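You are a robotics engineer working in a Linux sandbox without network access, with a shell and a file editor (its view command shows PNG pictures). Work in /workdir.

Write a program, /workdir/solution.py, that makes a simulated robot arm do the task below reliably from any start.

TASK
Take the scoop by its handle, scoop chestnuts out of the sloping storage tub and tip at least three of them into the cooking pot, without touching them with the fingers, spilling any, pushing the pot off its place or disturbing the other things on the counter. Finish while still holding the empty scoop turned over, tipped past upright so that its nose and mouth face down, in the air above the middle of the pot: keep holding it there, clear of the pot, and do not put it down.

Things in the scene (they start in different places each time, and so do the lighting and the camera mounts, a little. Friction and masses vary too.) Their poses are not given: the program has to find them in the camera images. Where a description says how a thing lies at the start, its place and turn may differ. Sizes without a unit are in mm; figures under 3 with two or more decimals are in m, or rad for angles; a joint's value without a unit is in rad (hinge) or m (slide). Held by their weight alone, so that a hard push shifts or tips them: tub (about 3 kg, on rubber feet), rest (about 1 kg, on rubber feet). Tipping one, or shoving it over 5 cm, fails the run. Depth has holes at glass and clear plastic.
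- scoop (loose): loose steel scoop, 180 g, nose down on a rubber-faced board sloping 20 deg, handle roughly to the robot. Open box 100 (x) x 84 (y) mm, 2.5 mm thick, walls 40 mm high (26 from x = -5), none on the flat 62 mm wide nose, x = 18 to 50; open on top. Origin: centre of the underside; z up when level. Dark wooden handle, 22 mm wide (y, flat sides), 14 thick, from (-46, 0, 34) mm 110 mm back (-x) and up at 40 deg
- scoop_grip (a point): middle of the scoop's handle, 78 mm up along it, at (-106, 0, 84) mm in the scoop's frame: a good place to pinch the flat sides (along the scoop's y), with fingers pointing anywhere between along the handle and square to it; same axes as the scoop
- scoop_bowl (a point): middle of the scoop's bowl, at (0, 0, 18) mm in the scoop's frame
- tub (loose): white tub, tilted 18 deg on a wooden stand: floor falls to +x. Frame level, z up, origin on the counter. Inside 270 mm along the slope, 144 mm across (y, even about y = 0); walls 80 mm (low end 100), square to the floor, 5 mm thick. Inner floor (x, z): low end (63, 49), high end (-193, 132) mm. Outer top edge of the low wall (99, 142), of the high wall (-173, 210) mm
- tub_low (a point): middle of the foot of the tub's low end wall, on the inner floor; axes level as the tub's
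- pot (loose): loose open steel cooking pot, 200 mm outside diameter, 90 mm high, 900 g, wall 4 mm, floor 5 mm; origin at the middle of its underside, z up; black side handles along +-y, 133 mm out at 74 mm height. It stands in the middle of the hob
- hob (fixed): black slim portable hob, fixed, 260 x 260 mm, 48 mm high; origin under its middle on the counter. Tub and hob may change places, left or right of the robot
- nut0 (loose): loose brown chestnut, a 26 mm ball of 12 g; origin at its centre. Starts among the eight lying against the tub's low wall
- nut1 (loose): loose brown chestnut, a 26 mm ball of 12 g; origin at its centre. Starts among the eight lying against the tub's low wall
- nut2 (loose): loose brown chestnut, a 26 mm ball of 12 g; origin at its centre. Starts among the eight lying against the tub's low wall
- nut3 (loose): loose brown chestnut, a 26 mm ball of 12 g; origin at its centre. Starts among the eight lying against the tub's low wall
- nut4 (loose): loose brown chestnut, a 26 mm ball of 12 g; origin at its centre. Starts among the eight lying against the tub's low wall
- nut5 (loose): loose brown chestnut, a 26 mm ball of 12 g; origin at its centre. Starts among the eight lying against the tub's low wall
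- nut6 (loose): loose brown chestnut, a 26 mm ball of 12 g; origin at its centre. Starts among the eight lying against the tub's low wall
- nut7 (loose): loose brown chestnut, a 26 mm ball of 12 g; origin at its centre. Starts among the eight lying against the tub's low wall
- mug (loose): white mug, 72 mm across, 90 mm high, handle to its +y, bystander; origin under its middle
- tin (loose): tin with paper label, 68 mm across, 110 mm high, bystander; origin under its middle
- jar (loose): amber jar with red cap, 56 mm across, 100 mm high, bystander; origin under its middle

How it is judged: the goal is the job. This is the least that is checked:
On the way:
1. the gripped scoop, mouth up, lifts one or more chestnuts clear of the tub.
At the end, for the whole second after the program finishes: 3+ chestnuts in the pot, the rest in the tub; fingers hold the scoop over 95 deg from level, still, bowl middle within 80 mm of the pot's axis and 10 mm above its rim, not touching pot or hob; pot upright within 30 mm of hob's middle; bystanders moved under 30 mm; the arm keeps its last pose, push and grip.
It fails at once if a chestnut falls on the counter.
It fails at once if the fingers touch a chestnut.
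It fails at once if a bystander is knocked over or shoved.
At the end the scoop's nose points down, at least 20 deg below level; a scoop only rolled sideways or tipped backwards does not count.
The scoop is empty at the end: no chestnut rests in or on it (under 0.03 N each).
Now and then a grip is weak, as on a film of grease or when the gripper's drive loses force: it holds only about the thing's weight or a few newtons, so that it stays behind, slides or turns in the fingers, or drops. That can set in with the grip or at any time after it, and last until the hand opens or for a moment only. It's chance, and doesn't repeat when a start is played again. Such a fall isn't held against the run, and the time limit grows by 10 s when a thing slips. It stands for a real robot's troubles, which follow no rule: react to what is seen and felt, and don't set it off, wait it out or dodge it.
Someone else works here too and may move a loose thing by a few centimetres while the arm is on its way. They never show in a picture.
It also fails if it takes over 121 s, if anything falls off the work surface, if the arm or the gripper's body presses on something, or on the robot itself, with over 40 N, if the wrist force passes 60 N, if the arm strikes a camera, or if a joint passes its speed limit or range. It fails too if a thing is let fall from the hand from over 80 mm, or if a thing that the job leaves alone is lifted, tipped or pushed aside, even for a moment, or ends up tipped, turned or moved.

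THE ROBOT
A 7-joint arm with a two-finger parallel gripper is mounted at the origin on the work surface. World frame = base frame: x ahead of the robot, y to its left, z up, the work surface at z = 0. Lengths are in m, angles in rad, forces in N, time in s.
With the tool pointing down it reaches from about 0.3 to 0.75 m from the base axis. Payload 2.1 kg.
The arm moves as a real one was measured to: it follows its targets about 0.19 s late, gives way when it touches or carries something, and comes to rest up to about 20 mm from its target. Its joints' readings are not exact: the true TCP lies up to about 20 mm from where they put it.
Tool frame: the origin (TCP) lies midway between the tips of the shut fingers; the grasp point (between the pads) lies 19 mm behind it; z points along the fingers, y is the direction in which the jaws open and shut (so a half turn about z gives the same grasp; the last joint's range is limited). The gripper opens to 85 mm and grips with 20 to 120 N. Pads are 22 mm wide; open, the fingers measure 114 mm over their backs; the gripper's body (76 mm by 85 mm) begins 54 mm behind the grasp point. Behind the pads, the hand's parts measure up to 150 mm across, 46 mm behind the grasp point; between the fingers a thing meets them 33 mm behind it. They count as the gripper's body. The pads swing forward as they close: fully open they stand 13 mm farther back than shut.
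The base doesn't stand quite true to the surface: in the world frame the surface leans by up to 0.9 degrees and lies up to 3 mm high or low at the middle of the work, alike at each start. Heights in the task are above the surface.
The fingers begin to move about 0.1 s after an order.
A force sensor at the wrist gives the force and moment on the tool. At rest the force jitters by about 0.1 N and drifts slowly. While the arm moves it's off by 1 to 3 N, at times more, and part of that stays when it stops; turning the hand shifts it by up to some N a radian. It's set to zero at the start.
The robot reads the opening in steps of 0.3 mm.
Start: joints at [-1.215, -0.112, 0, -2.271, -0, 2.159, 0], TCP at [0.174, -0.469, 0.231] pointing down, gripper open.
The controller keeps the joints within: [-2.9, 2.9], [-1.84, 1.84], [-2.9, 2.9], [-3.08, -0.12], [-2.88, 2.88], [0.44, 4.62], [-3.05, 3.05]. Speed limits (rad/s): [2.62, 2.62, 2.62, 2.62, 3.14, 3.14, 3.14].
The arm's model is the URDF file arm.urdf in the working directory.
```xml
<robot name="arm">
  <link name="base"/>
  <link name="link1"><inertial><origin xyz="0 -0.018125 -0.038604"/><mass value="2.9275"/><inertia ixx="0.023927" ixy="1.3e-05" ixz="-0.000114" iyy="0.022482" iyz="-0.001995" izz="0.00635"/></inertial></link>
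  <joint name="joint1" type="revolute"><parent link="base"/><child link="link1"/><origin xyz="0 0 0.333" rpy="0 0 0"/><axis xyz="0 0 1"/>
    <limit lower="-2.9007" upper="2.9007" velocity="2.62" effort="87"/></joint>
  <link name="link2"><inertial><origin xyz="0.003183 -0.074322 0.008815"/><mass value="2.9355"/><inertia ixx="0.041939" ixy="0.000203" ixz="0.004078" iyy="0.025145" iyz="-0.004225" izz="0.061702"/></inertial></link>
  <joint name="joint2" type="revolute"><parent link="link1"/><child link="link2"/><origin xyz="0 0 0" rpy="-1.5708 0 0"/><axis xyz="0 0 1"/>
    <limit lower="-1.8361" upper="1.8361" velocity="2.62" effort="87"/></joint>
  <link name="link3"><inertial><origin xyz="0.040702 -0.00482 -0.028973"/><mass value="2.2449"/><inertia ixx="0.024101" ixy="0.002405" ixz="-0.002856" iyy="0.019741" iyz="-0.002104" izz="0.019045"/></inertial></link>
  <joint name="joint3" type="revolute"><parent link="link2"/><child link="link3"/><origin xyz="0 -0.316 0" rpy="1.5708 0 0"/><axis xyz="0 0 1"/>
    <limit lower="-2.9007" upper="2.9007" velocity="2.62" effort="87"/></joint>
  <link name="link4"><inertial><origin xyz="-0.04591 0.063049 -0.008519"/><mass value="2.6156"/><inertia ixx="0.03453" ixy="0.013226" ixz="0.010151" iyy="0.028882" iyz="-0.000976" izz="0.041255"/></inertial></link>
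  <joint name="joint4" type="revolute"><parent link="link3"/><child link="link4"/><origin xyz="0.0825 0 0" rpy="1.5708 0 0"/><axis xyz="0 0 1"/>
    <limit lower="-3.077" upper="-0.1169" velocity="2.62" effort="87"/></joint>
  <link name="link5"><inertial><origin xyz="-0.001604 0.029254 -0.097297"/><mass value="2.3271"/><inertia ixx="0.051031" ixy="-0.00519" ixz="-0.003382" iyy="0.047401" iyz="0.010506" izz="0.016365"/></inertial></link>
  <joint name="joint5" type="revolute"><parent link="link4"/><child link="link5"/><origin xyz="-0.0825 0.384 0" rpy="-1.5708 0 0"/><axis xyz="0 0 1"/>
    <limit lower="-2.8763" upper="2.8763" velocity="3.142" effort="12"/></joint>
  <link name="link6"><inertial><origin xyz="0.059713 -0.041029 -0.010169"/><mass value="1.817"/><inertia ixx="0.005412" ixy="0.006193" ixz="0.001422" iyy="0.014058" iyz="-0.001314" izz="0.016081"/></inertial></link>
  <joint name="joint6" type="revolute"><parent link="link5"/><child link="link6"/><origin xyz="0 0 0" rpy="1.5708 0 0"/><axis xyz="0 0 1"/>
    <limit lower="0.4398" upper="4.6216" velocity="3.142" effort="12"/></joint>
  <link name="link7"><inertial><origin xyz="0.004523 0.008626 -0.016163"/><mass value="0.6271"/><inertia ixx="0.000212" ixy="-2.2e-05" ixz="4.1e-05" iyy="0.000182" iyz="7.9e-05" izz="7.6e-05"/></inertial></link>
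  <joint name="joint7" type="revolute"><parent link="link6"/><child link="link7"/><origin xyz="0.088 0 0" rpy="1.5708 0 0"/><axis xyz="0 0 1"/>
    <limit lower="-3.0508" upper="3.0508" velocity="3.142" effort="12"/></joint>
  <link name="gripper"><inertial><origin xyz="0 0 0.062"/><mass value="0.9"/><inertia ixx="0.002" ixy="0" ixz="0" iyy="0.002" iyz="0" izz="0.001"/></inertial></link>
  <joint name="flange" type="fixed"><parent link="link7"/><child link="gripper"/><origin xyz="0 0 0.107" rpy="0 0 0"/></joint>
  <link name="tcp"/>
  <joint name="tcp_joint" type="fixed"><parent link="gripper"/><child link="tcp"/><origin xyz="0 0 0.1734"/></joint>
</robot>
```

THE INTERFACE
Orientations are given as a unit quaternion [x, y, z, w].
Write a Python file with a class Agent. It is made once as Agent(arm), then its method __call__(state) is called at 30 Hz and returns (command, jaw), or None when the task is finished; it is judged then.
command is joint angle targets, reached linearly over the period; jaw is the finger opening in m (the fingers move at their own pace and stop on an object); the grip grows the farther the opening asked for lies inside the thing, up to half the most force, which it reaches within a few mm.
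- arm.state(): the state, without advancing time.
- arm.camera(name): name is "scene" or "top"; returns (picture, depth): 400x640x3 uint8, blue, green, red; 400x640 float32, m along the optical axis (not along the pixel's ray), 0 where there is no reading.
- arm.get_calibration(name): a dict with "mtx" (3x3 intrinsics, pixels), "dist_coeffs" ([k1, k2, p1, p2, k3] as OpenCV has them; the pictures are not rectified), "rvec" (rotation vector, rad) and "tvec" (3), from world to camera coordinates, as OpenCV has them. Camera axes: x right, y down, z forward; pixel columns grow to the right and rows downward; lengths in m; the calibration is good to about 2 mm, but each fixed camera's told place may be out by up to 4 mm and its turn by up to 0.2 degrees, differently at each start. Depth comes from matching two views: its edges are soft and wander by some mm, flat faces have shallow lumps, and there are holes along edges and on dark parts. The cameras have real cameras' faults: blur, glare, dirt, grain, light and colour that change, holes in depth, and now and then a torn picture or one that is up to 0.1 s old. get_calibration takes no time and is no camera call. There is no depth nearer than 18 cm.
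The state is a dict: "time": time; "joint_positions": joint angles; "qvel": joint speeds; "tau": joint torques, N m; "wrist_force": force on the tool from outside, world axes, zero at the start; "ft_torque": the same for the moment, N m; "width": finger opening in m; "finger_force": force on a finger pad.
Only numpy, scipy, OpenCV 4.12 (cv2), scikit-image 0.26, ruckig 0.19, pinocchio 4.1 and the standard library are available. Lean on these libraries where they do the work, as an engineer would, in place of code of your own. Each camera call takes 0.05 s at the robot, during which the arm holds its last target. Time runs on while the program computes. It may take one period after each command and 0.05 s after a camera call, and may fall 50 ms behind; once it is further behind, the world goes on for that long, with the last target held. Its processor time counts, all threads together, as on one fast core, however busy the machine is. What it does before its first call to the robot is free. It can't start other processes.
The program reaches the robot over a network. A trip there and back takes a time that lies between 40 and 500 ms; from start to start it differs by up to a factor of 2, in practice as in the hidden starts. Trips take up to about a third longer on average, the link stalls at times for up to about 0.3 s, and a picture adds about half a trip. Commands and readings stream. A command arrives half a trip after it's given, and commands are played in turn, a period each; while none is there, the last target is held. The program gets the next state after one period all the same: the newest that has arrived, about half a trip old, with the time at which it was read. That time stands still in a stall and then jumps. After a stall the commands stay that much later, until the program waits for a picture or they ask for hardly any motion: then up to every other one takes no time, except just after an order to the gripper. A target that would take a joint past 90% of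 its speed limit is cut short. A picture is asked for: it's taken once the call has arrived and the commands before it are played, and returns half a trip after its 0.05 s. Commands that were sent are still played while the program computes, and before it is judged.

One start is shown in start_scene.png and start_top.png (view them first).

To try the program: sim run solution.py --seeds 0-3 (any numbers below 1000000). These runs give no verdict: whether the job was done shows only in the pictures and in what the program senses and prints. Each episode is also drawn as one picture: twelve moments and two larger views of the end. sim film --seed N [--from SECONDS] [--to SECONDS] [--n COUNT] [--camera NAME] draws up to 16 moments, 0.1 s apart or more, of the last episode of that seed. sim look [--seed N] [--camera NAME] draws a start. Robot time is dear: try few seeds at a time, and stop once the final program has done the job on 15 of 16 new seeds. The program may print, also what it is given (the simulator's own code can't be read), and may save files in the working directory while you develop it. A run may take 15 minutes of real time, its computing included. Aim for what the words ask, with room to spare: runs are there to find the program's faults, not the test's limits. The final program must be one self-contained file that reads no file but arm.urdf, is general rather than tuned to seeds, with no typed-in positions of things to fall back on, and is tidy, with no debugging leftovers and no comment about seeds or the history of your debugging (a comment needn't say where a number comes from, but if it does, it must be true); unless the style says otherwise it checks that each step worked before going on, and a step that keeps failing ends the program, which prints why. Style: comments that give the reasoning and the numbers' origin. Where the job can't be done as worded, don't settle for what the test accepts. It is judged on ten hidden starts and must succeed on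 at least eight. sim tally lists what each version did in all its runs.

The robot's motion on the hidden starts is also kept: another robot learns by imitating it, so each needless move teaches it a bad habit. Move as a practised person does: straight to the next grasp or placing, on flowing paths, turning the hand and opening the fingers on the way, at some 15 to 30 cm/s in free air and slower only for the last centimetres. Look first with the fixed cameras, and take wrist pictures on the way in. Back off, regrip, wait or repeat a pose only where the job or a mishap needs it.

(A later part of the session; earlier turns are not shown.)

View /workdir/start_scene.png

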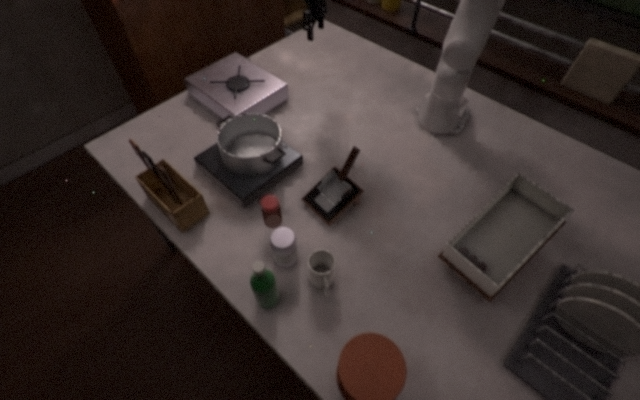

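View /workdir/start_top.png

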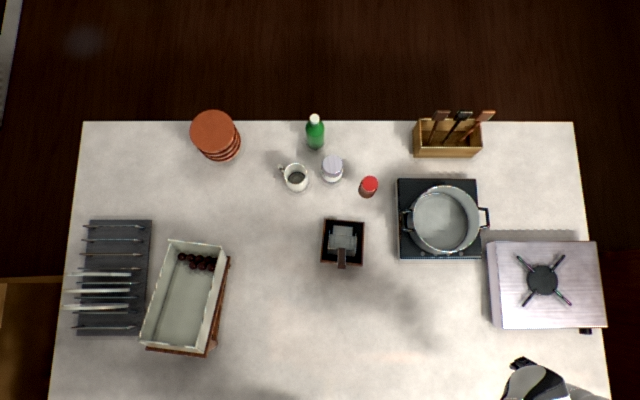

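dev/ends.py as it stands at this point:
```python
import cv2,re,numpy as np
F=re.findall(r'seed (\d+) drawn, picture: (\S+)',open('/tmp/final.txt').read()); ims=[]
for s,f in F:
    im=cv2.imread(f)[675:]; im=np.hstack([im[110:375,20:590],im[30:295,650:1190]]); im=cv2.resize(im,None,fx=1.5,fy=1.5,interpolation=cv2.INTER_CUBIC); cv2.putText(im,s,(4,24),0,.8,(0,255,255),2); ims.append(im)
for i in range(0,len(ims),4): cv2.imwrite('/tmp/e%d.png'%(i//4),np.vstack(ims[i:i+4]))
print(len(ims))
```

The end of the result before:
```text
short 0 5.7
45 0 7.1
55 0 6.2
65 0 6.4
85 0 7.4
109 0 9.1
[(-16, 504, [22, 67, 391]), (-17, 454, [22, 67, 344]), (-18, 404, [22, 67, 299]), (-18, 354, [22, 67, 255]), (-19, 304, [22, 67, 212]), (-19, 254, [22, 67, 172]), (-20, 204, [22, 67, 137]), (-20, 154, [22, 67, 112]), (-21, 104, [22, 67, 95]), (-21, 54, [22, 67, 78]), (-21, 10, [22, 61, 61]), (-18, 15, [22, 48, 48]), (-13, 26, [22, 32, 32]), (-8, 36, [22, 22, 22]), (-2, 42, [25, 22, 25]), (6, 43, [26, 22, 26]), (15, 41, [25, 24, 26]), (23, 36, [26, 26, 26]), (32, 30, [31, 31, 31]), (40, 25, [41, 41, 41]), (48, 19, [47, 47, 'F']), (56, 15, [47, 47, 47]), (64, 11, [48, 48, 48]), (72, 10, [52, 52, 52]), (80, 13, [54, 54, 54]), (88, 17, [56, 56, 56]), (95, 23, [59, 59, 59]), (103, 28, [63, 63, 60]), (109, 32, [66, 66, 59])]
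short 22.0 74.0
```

```bash
cd /workdir && export OMP_NUM_THREADS=1 OPENBLAS_NUM_THREADS=1 && sim run solution.py --seeds 3000-3007 | tee /tmp/final_a.txt | sed 's/peaks (.*limit)//' | grep -v "drawn\|printed"; sim tally | tail -1
```

```text
seed 3000: ran (24.12 s, 0.89 s of it while the program computed)
  : {'wrist_N': 8.09, 'joint_speed': 0.35}
    Done: at least 5 chestnuts tipped into the pot.
seed 3001: ran (25.22 s, 0.86 s of it while the program computed)
  : {'wrist_N': 8.5, 'joint_speed': 0.36}
    Done: at least 5 chestnuts tipped into the pot.
seed 3002: ran (25.22 s, 0.88 s of it while the program computed)
  : {'wrist_N': 5.68, 'joint_speed': 0.37}
    Done: at least 4 chestnuts tipped into the pot.
seed 3003: ran (24.76 s, 0.88 s of it while the program computed)
  : {'wrist_N': 5.72, 'joint_speed': 0.3}
    Done: at least 4 chestnuts tipped into the pot.
seed 3004: ran (40.06 s, 1.1 s of it while the program computed)
  : {'wrist_N': 13.71, 'joint_speed': 0.35}
    Done: at least 4 chestnuts tipped into the pot.
seed 3005: ran (30.02 s, 1.0 s of it while the program computed)
  : {'wrist_N': 7.65, 'joint_speed': 0.36}
    At 7.1 s: the grip went weak.
    Done: at least 5 chestnuts tipped into the pot.
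seed 3006: ran (25.92 s, 0.92 s of it while the program computed)
  : {'wrist_N': 9.36, 'joint_speed': 0.35}
    Done: at least 5 chestnuts tipped into the pot.
seed 3007: ran (24.48 s, 0.82 s of it while the program computed)
  : {'wrist_N': 12.27, 'joint_speed': 0.3}
    Done: at least 3 chestnuts tipped into the pot.
8 run
version 18, solution.py as it stands: 8 runs, on seeds 3000-3007; peak wrist force 14 N, highest fall 41 mm, largest shift of a thing to be left alone 0 mm
```

```bash
cd /workdir && export OMP_NUM_THREADS=1 OPENBLAS_NUM_THREADS=1 && sim run solution.py --seeds 3008-3015 | tee /tmp/final_b.txt | sed 's/peaks (.*limit)//' | grep -v "drawn\|printed"; sim tally | tail -1; cat /tmp/final_a.txt /tmp/final_b.txt > /tmp/final.txt; sed -i 's/im\[30:295,650:1190\]/im[65:330,650:1190]/' dev/ends.py; python dev/ends.py; grep "3004 drawn" /tmp/final.txt
```

```text
seed 3008: ran (42.08 s, 1.2 s of it while the program computed)
  : {'wrist_N': 13.86, 'joint_speed': 0.36}
    Done: at least 4 chestnuts tipped into the pot.
seed 3009: ran (24.65 s, 0.88 s of it while the program computed)
  : {'wrist_N': 7.31, 'joint_speed': 0.34}
    Done: at least 3 chestnuts tipped into the pot.
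seed 3010: ran (24.79 s, 0.9 s of it while the program computed)
  : {'wrist_N': 8.84, 'joint_speed': 0.32}
    Done: at least 5 chestnuts tipped into the pot.
seed 3011: ran (26.42 s, 1.04 s of it while the program computed)
  : {'wrist_N': 13.25, 'joint_speed': 0.31}
    At 7.2 s: the grip went weak.
    Done: at least 4 chestnuts tipped into the pot.
seed 3012: ran (25.51 s, 0.88 s of it while the program computed)
  : {'wrist_N': 16.56, 'joint_speed': 0.35}
    At 7.2 s: the grip went weak.
    Done: at least 4 chestnuts tipped into the pot.
seed 3013: ran (25.02 s, 0.86 s of it while the program computed)
  : {'wrist_N': 9.26, 'joint_speed': 0.35}
    Done: at least 4 chestnuts tipped into the pot.
seed 3014: ran (24.56 s, 0.82 s of it while the program computed)
  : {'wrist_N': 8.31, 'joint_speed': 0.5}
    Done: at least 5 chestnuts tipped into the pot.
seed 3015: ran (24.69 s, 0.83 s of it while the program computed)
  : {'wrist_N': 9.74, 'joint_speed': 0.39}
    Done: at least 5 chestnuts tipped into the pot.
8 run
version 18, solution.py as it stands: 16 runs, on seeds 3000-3015; peak wrist force 17 N, highest fall 41 mm, largest shift of a thing to be left alone 0 mm
16
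seed 3004 drawn, picture: /workdir/pics/film_107_3004.png
```

View /tmp/e0.png

View /tmp/e1.png

View /tmp/e2.png

View /tmp/e3.png

View /workdir/pics/film_107_3004.png

```bash
cd /workdir; cp $(grep "3008 drawn" /tmp/final.txt | awk '{print $NF}') /tmp/3008.png; grep -n "15 N" solution.py
```

View /tmp/3008.png

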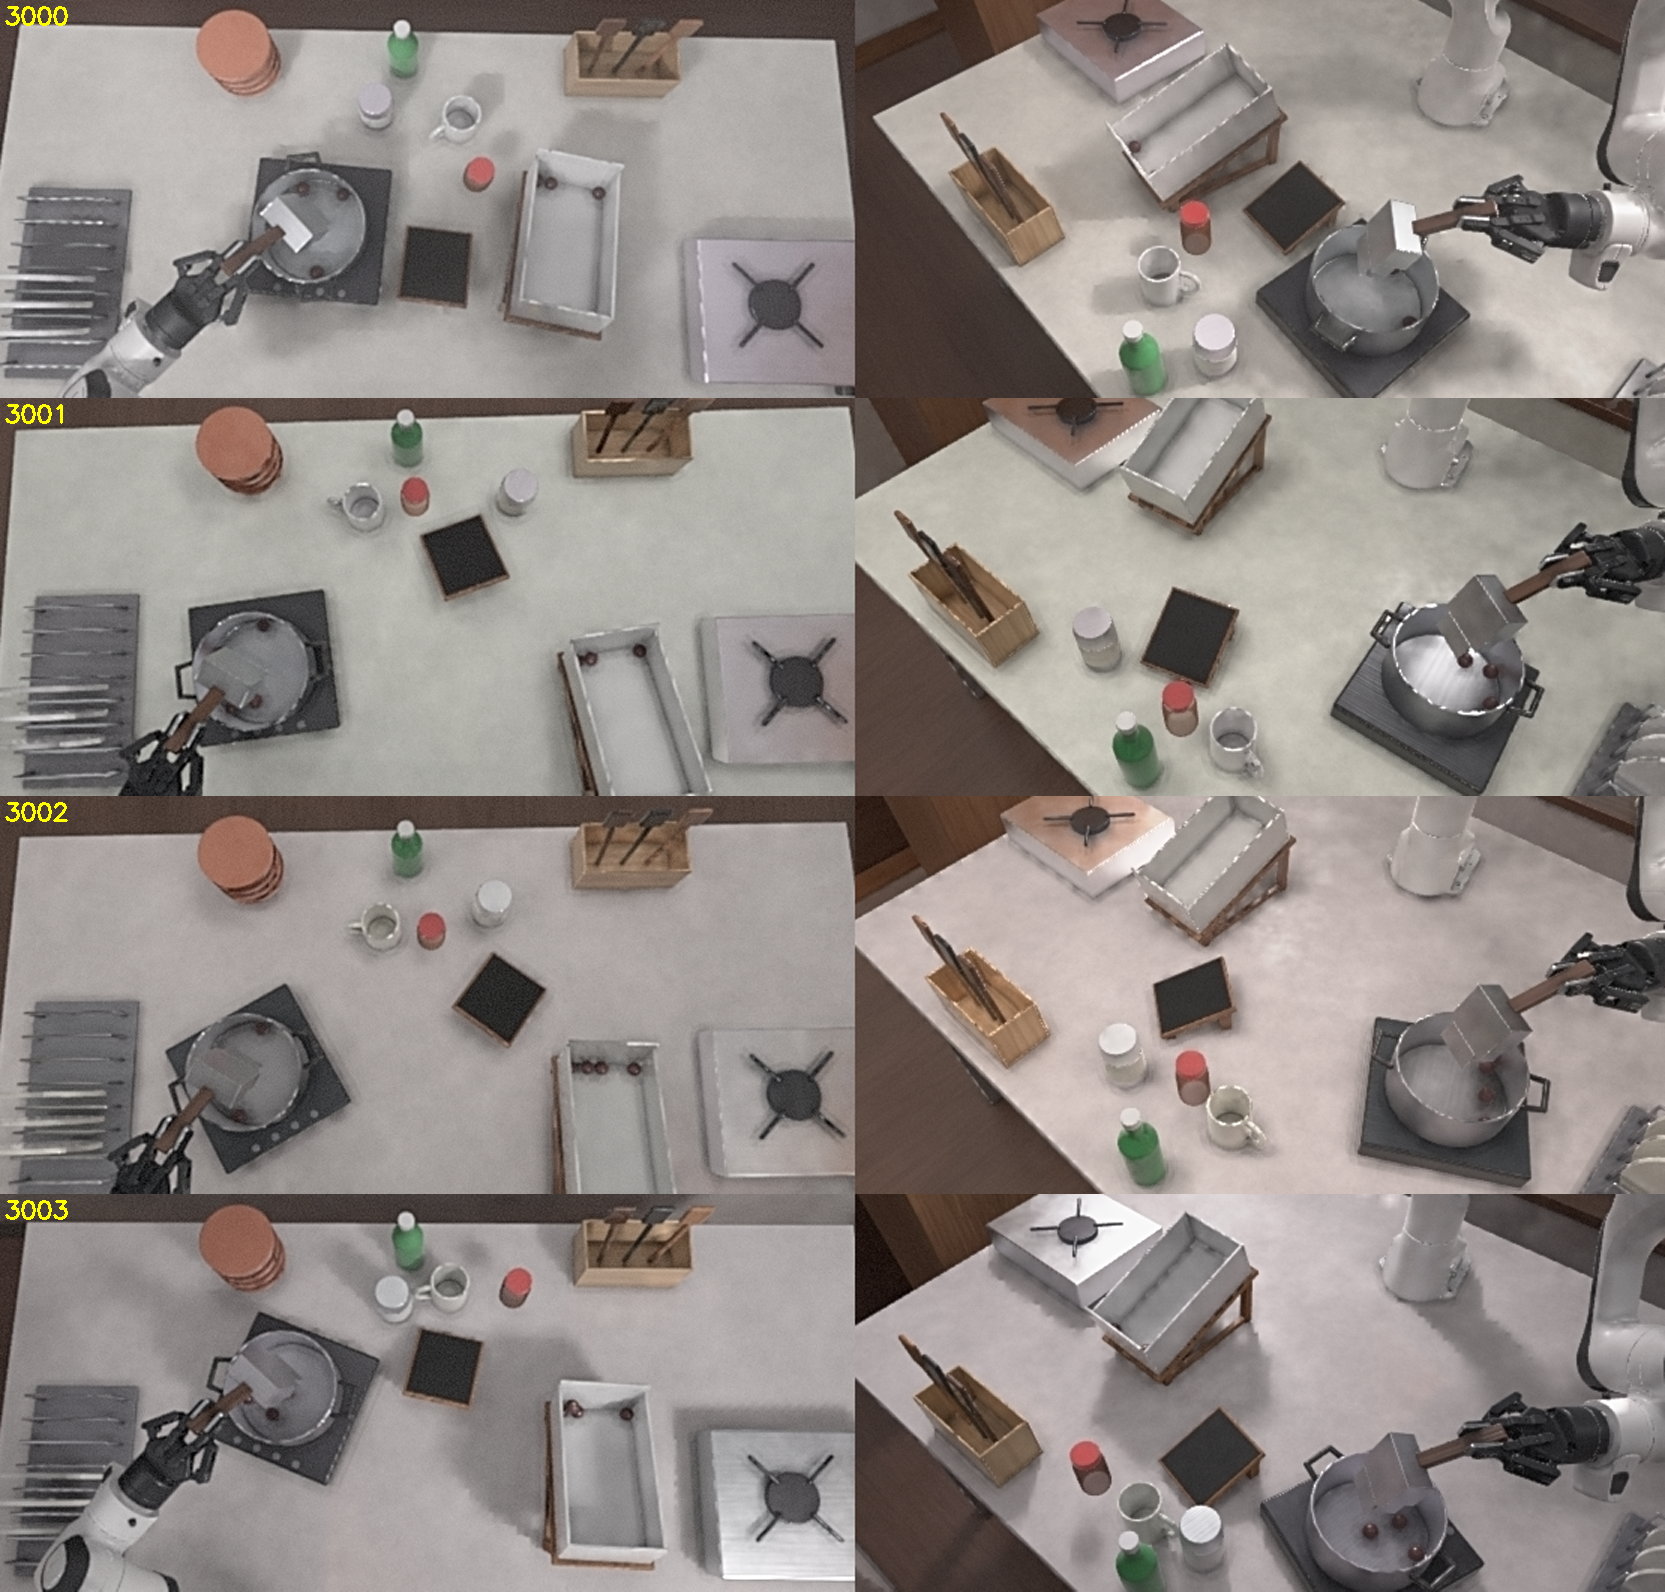

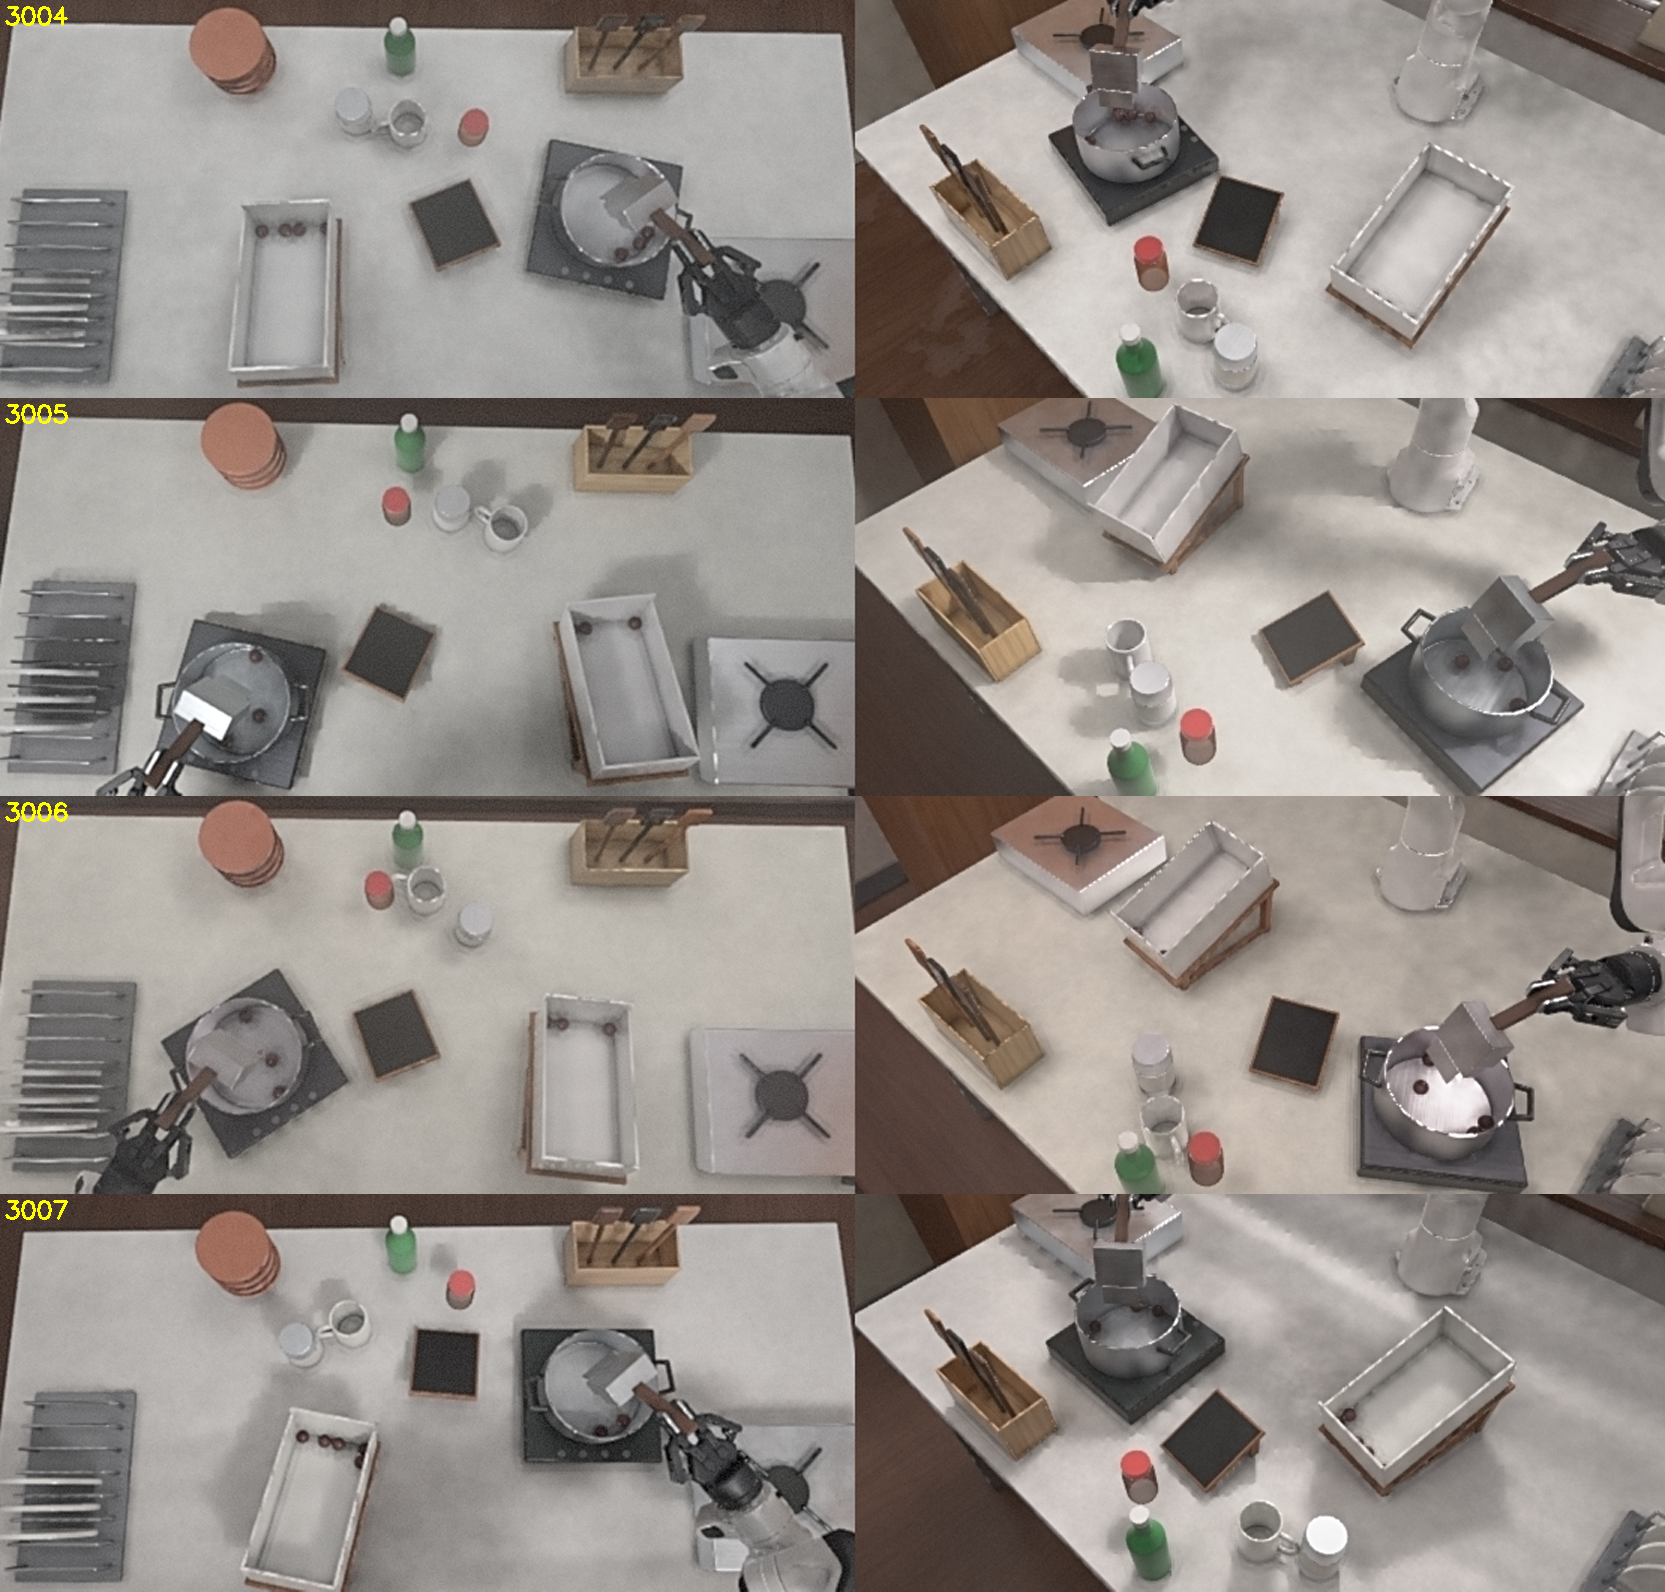

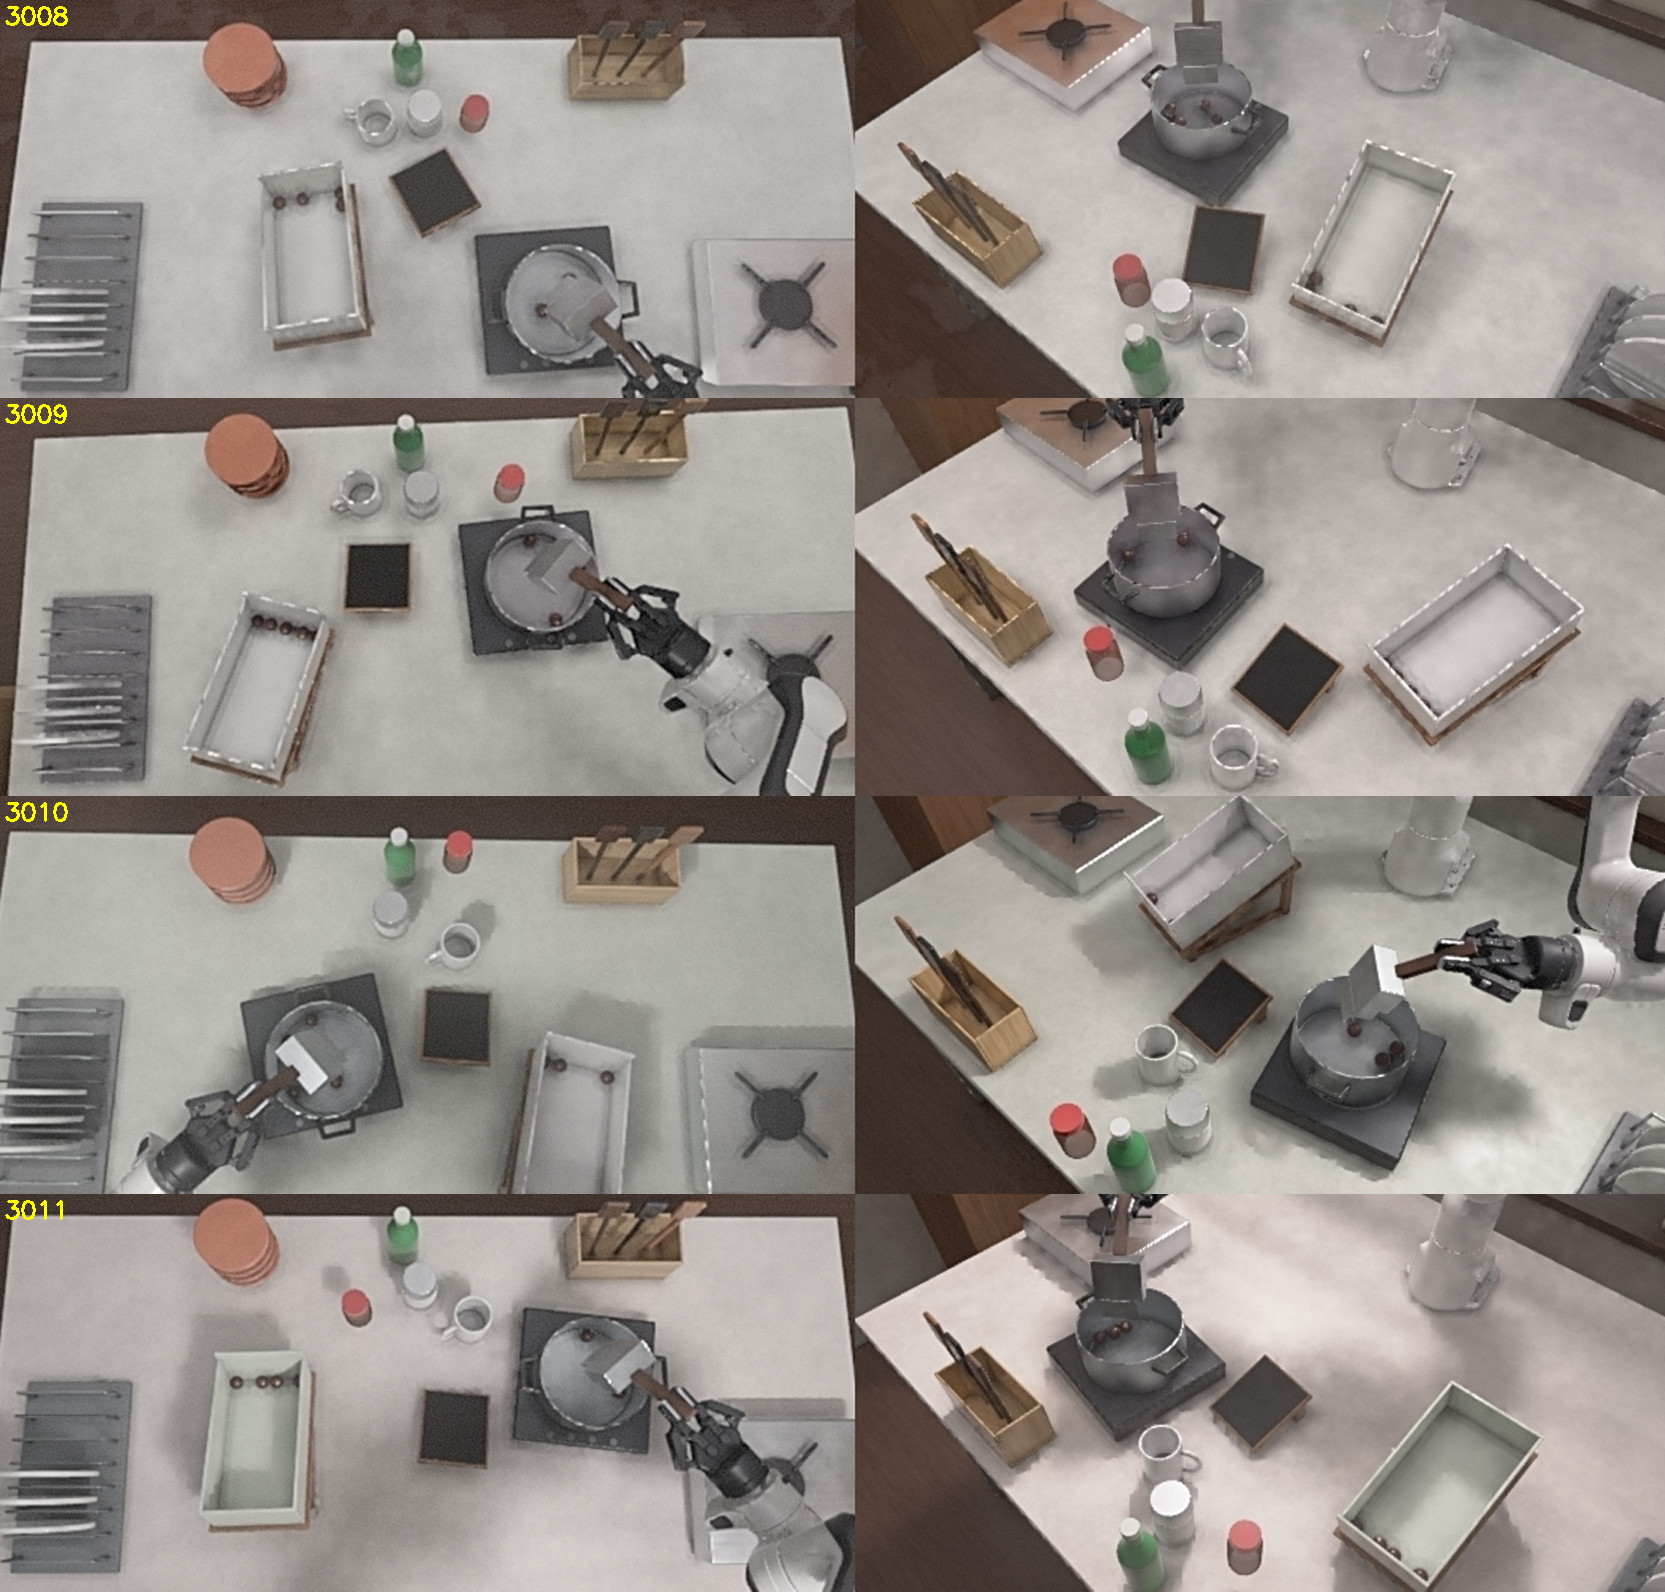

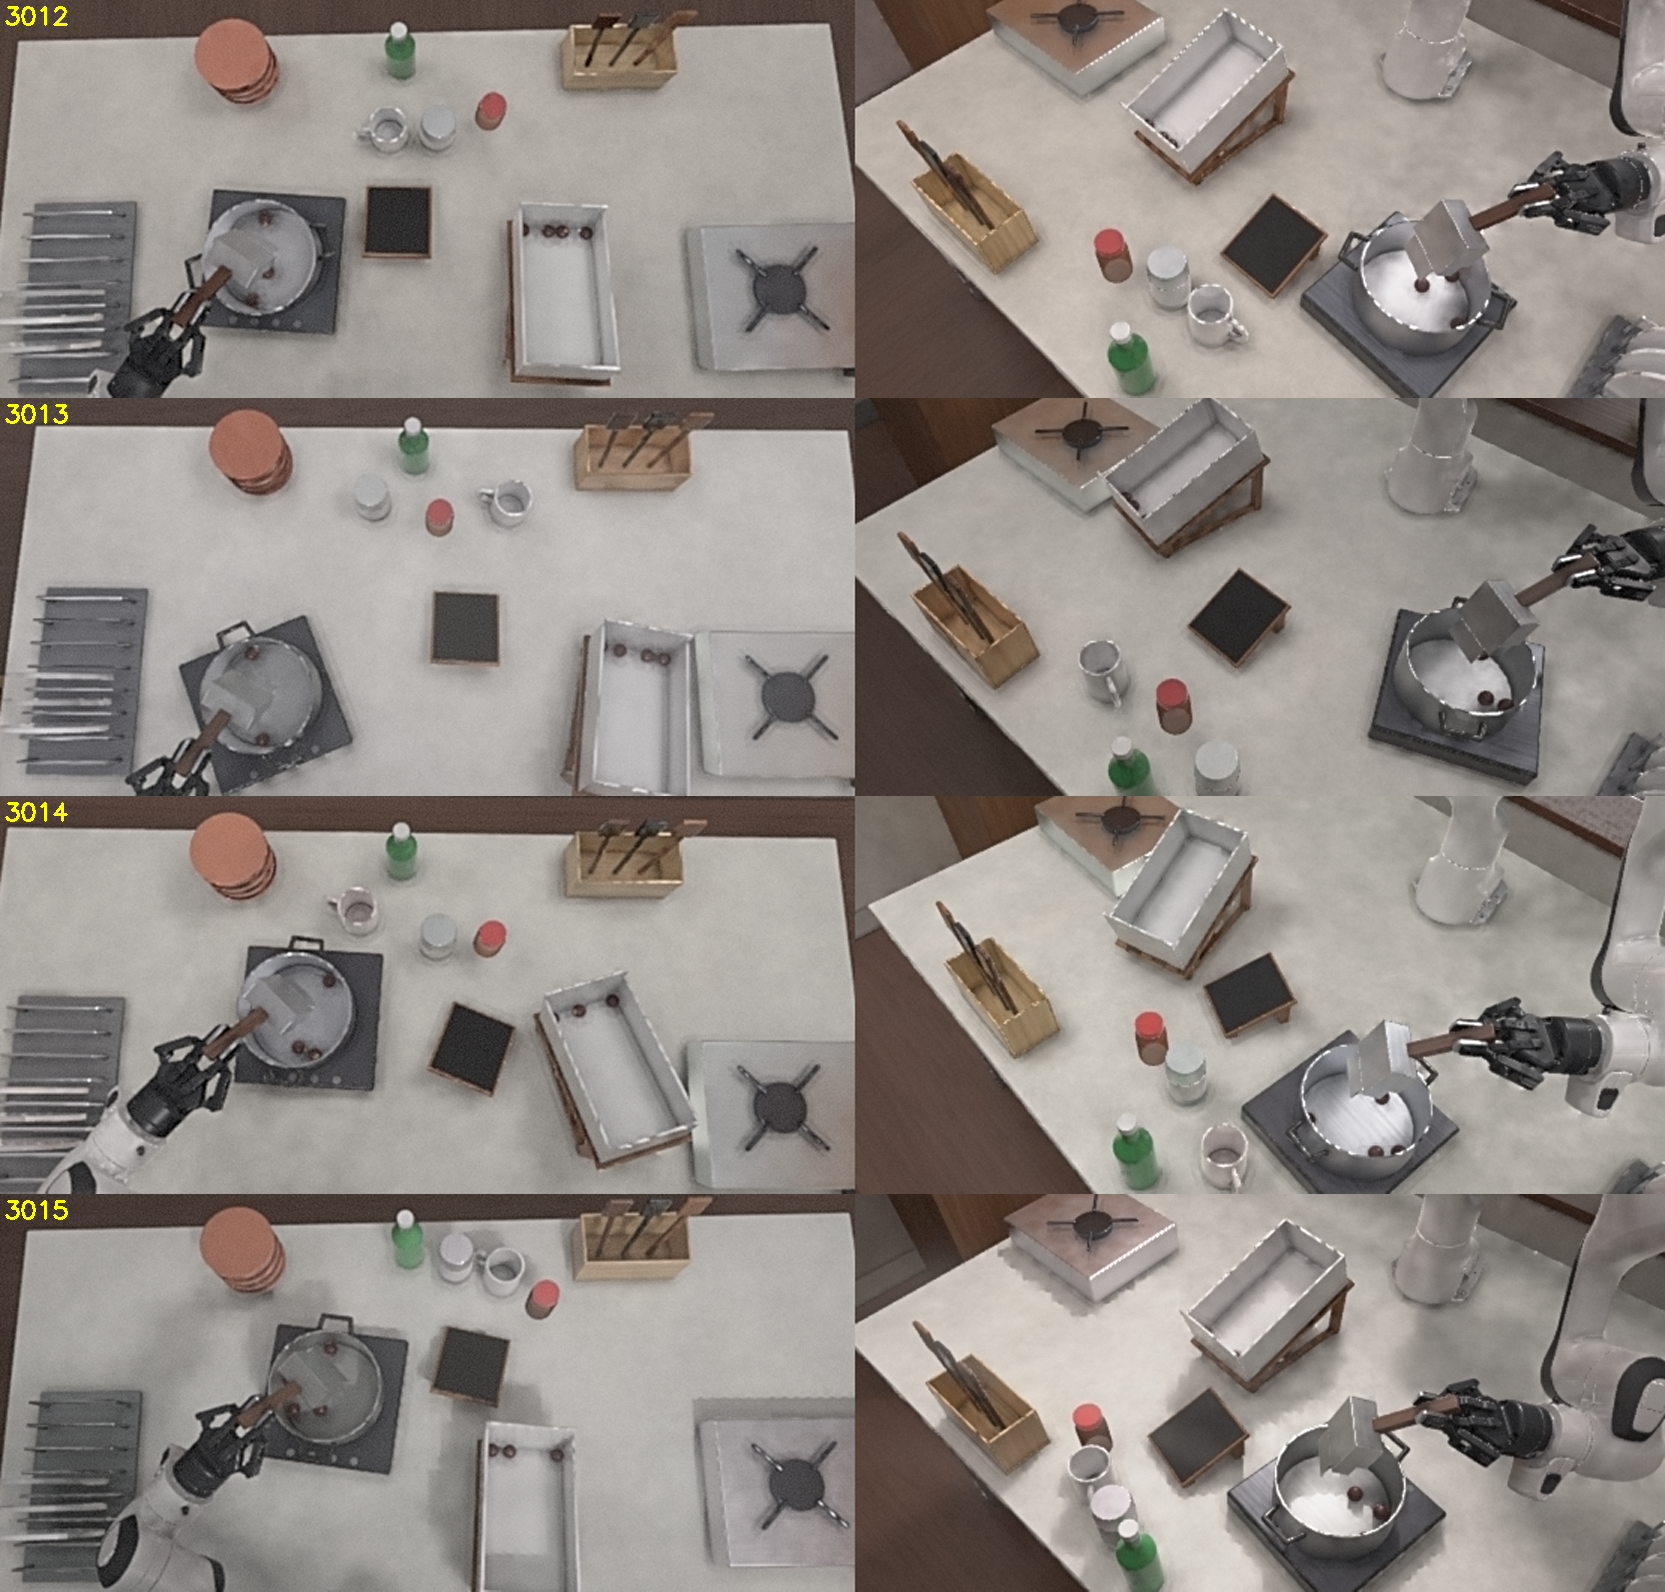

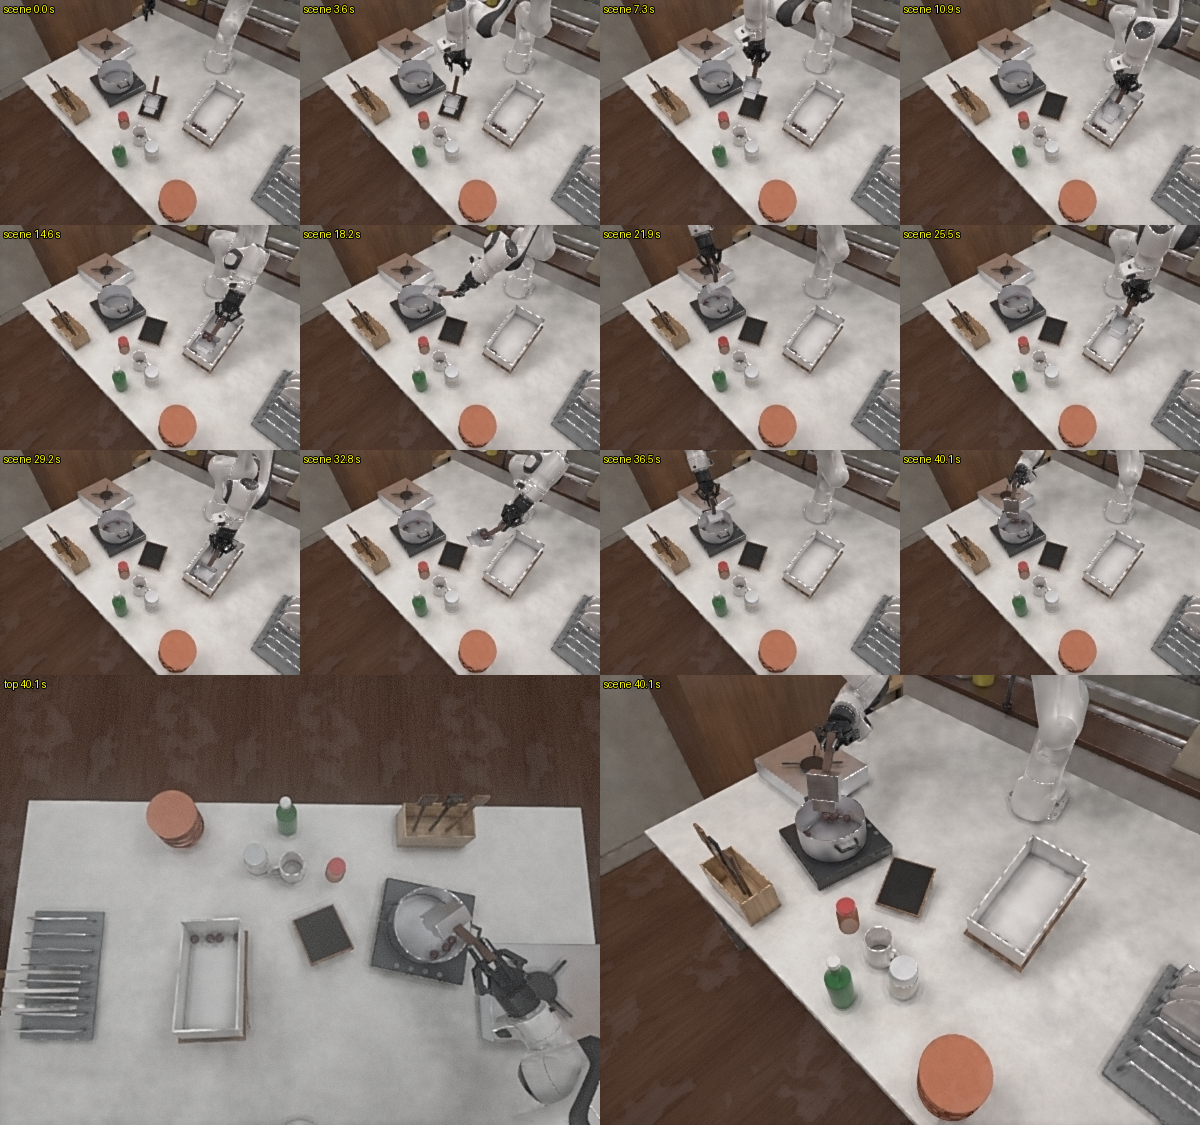

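```text
1064:            # Wedging under a chestnut can take up to 15 N for a moment.
```

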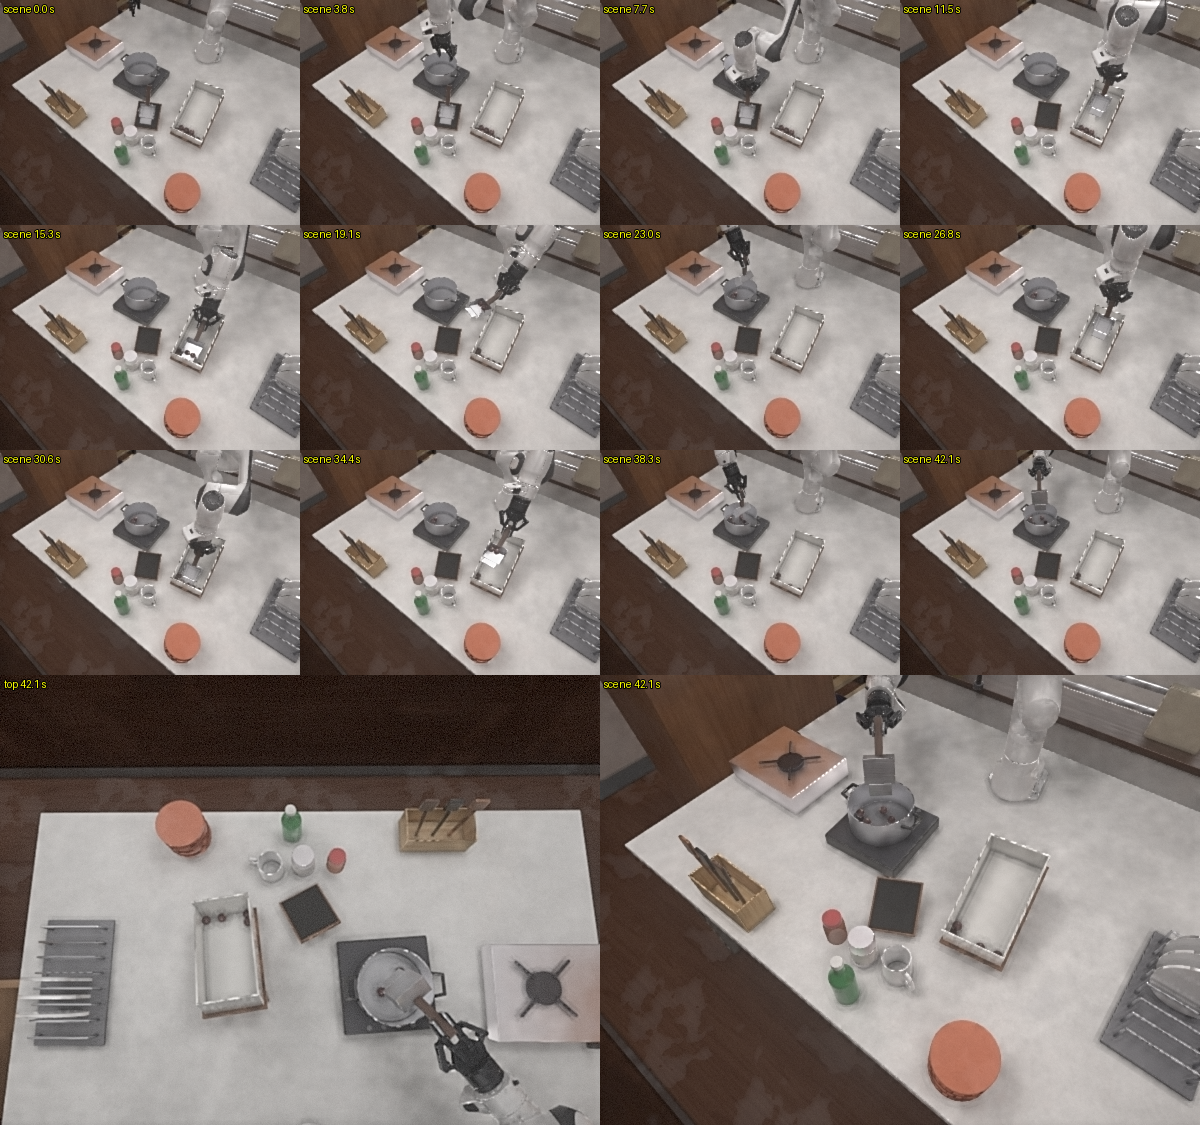

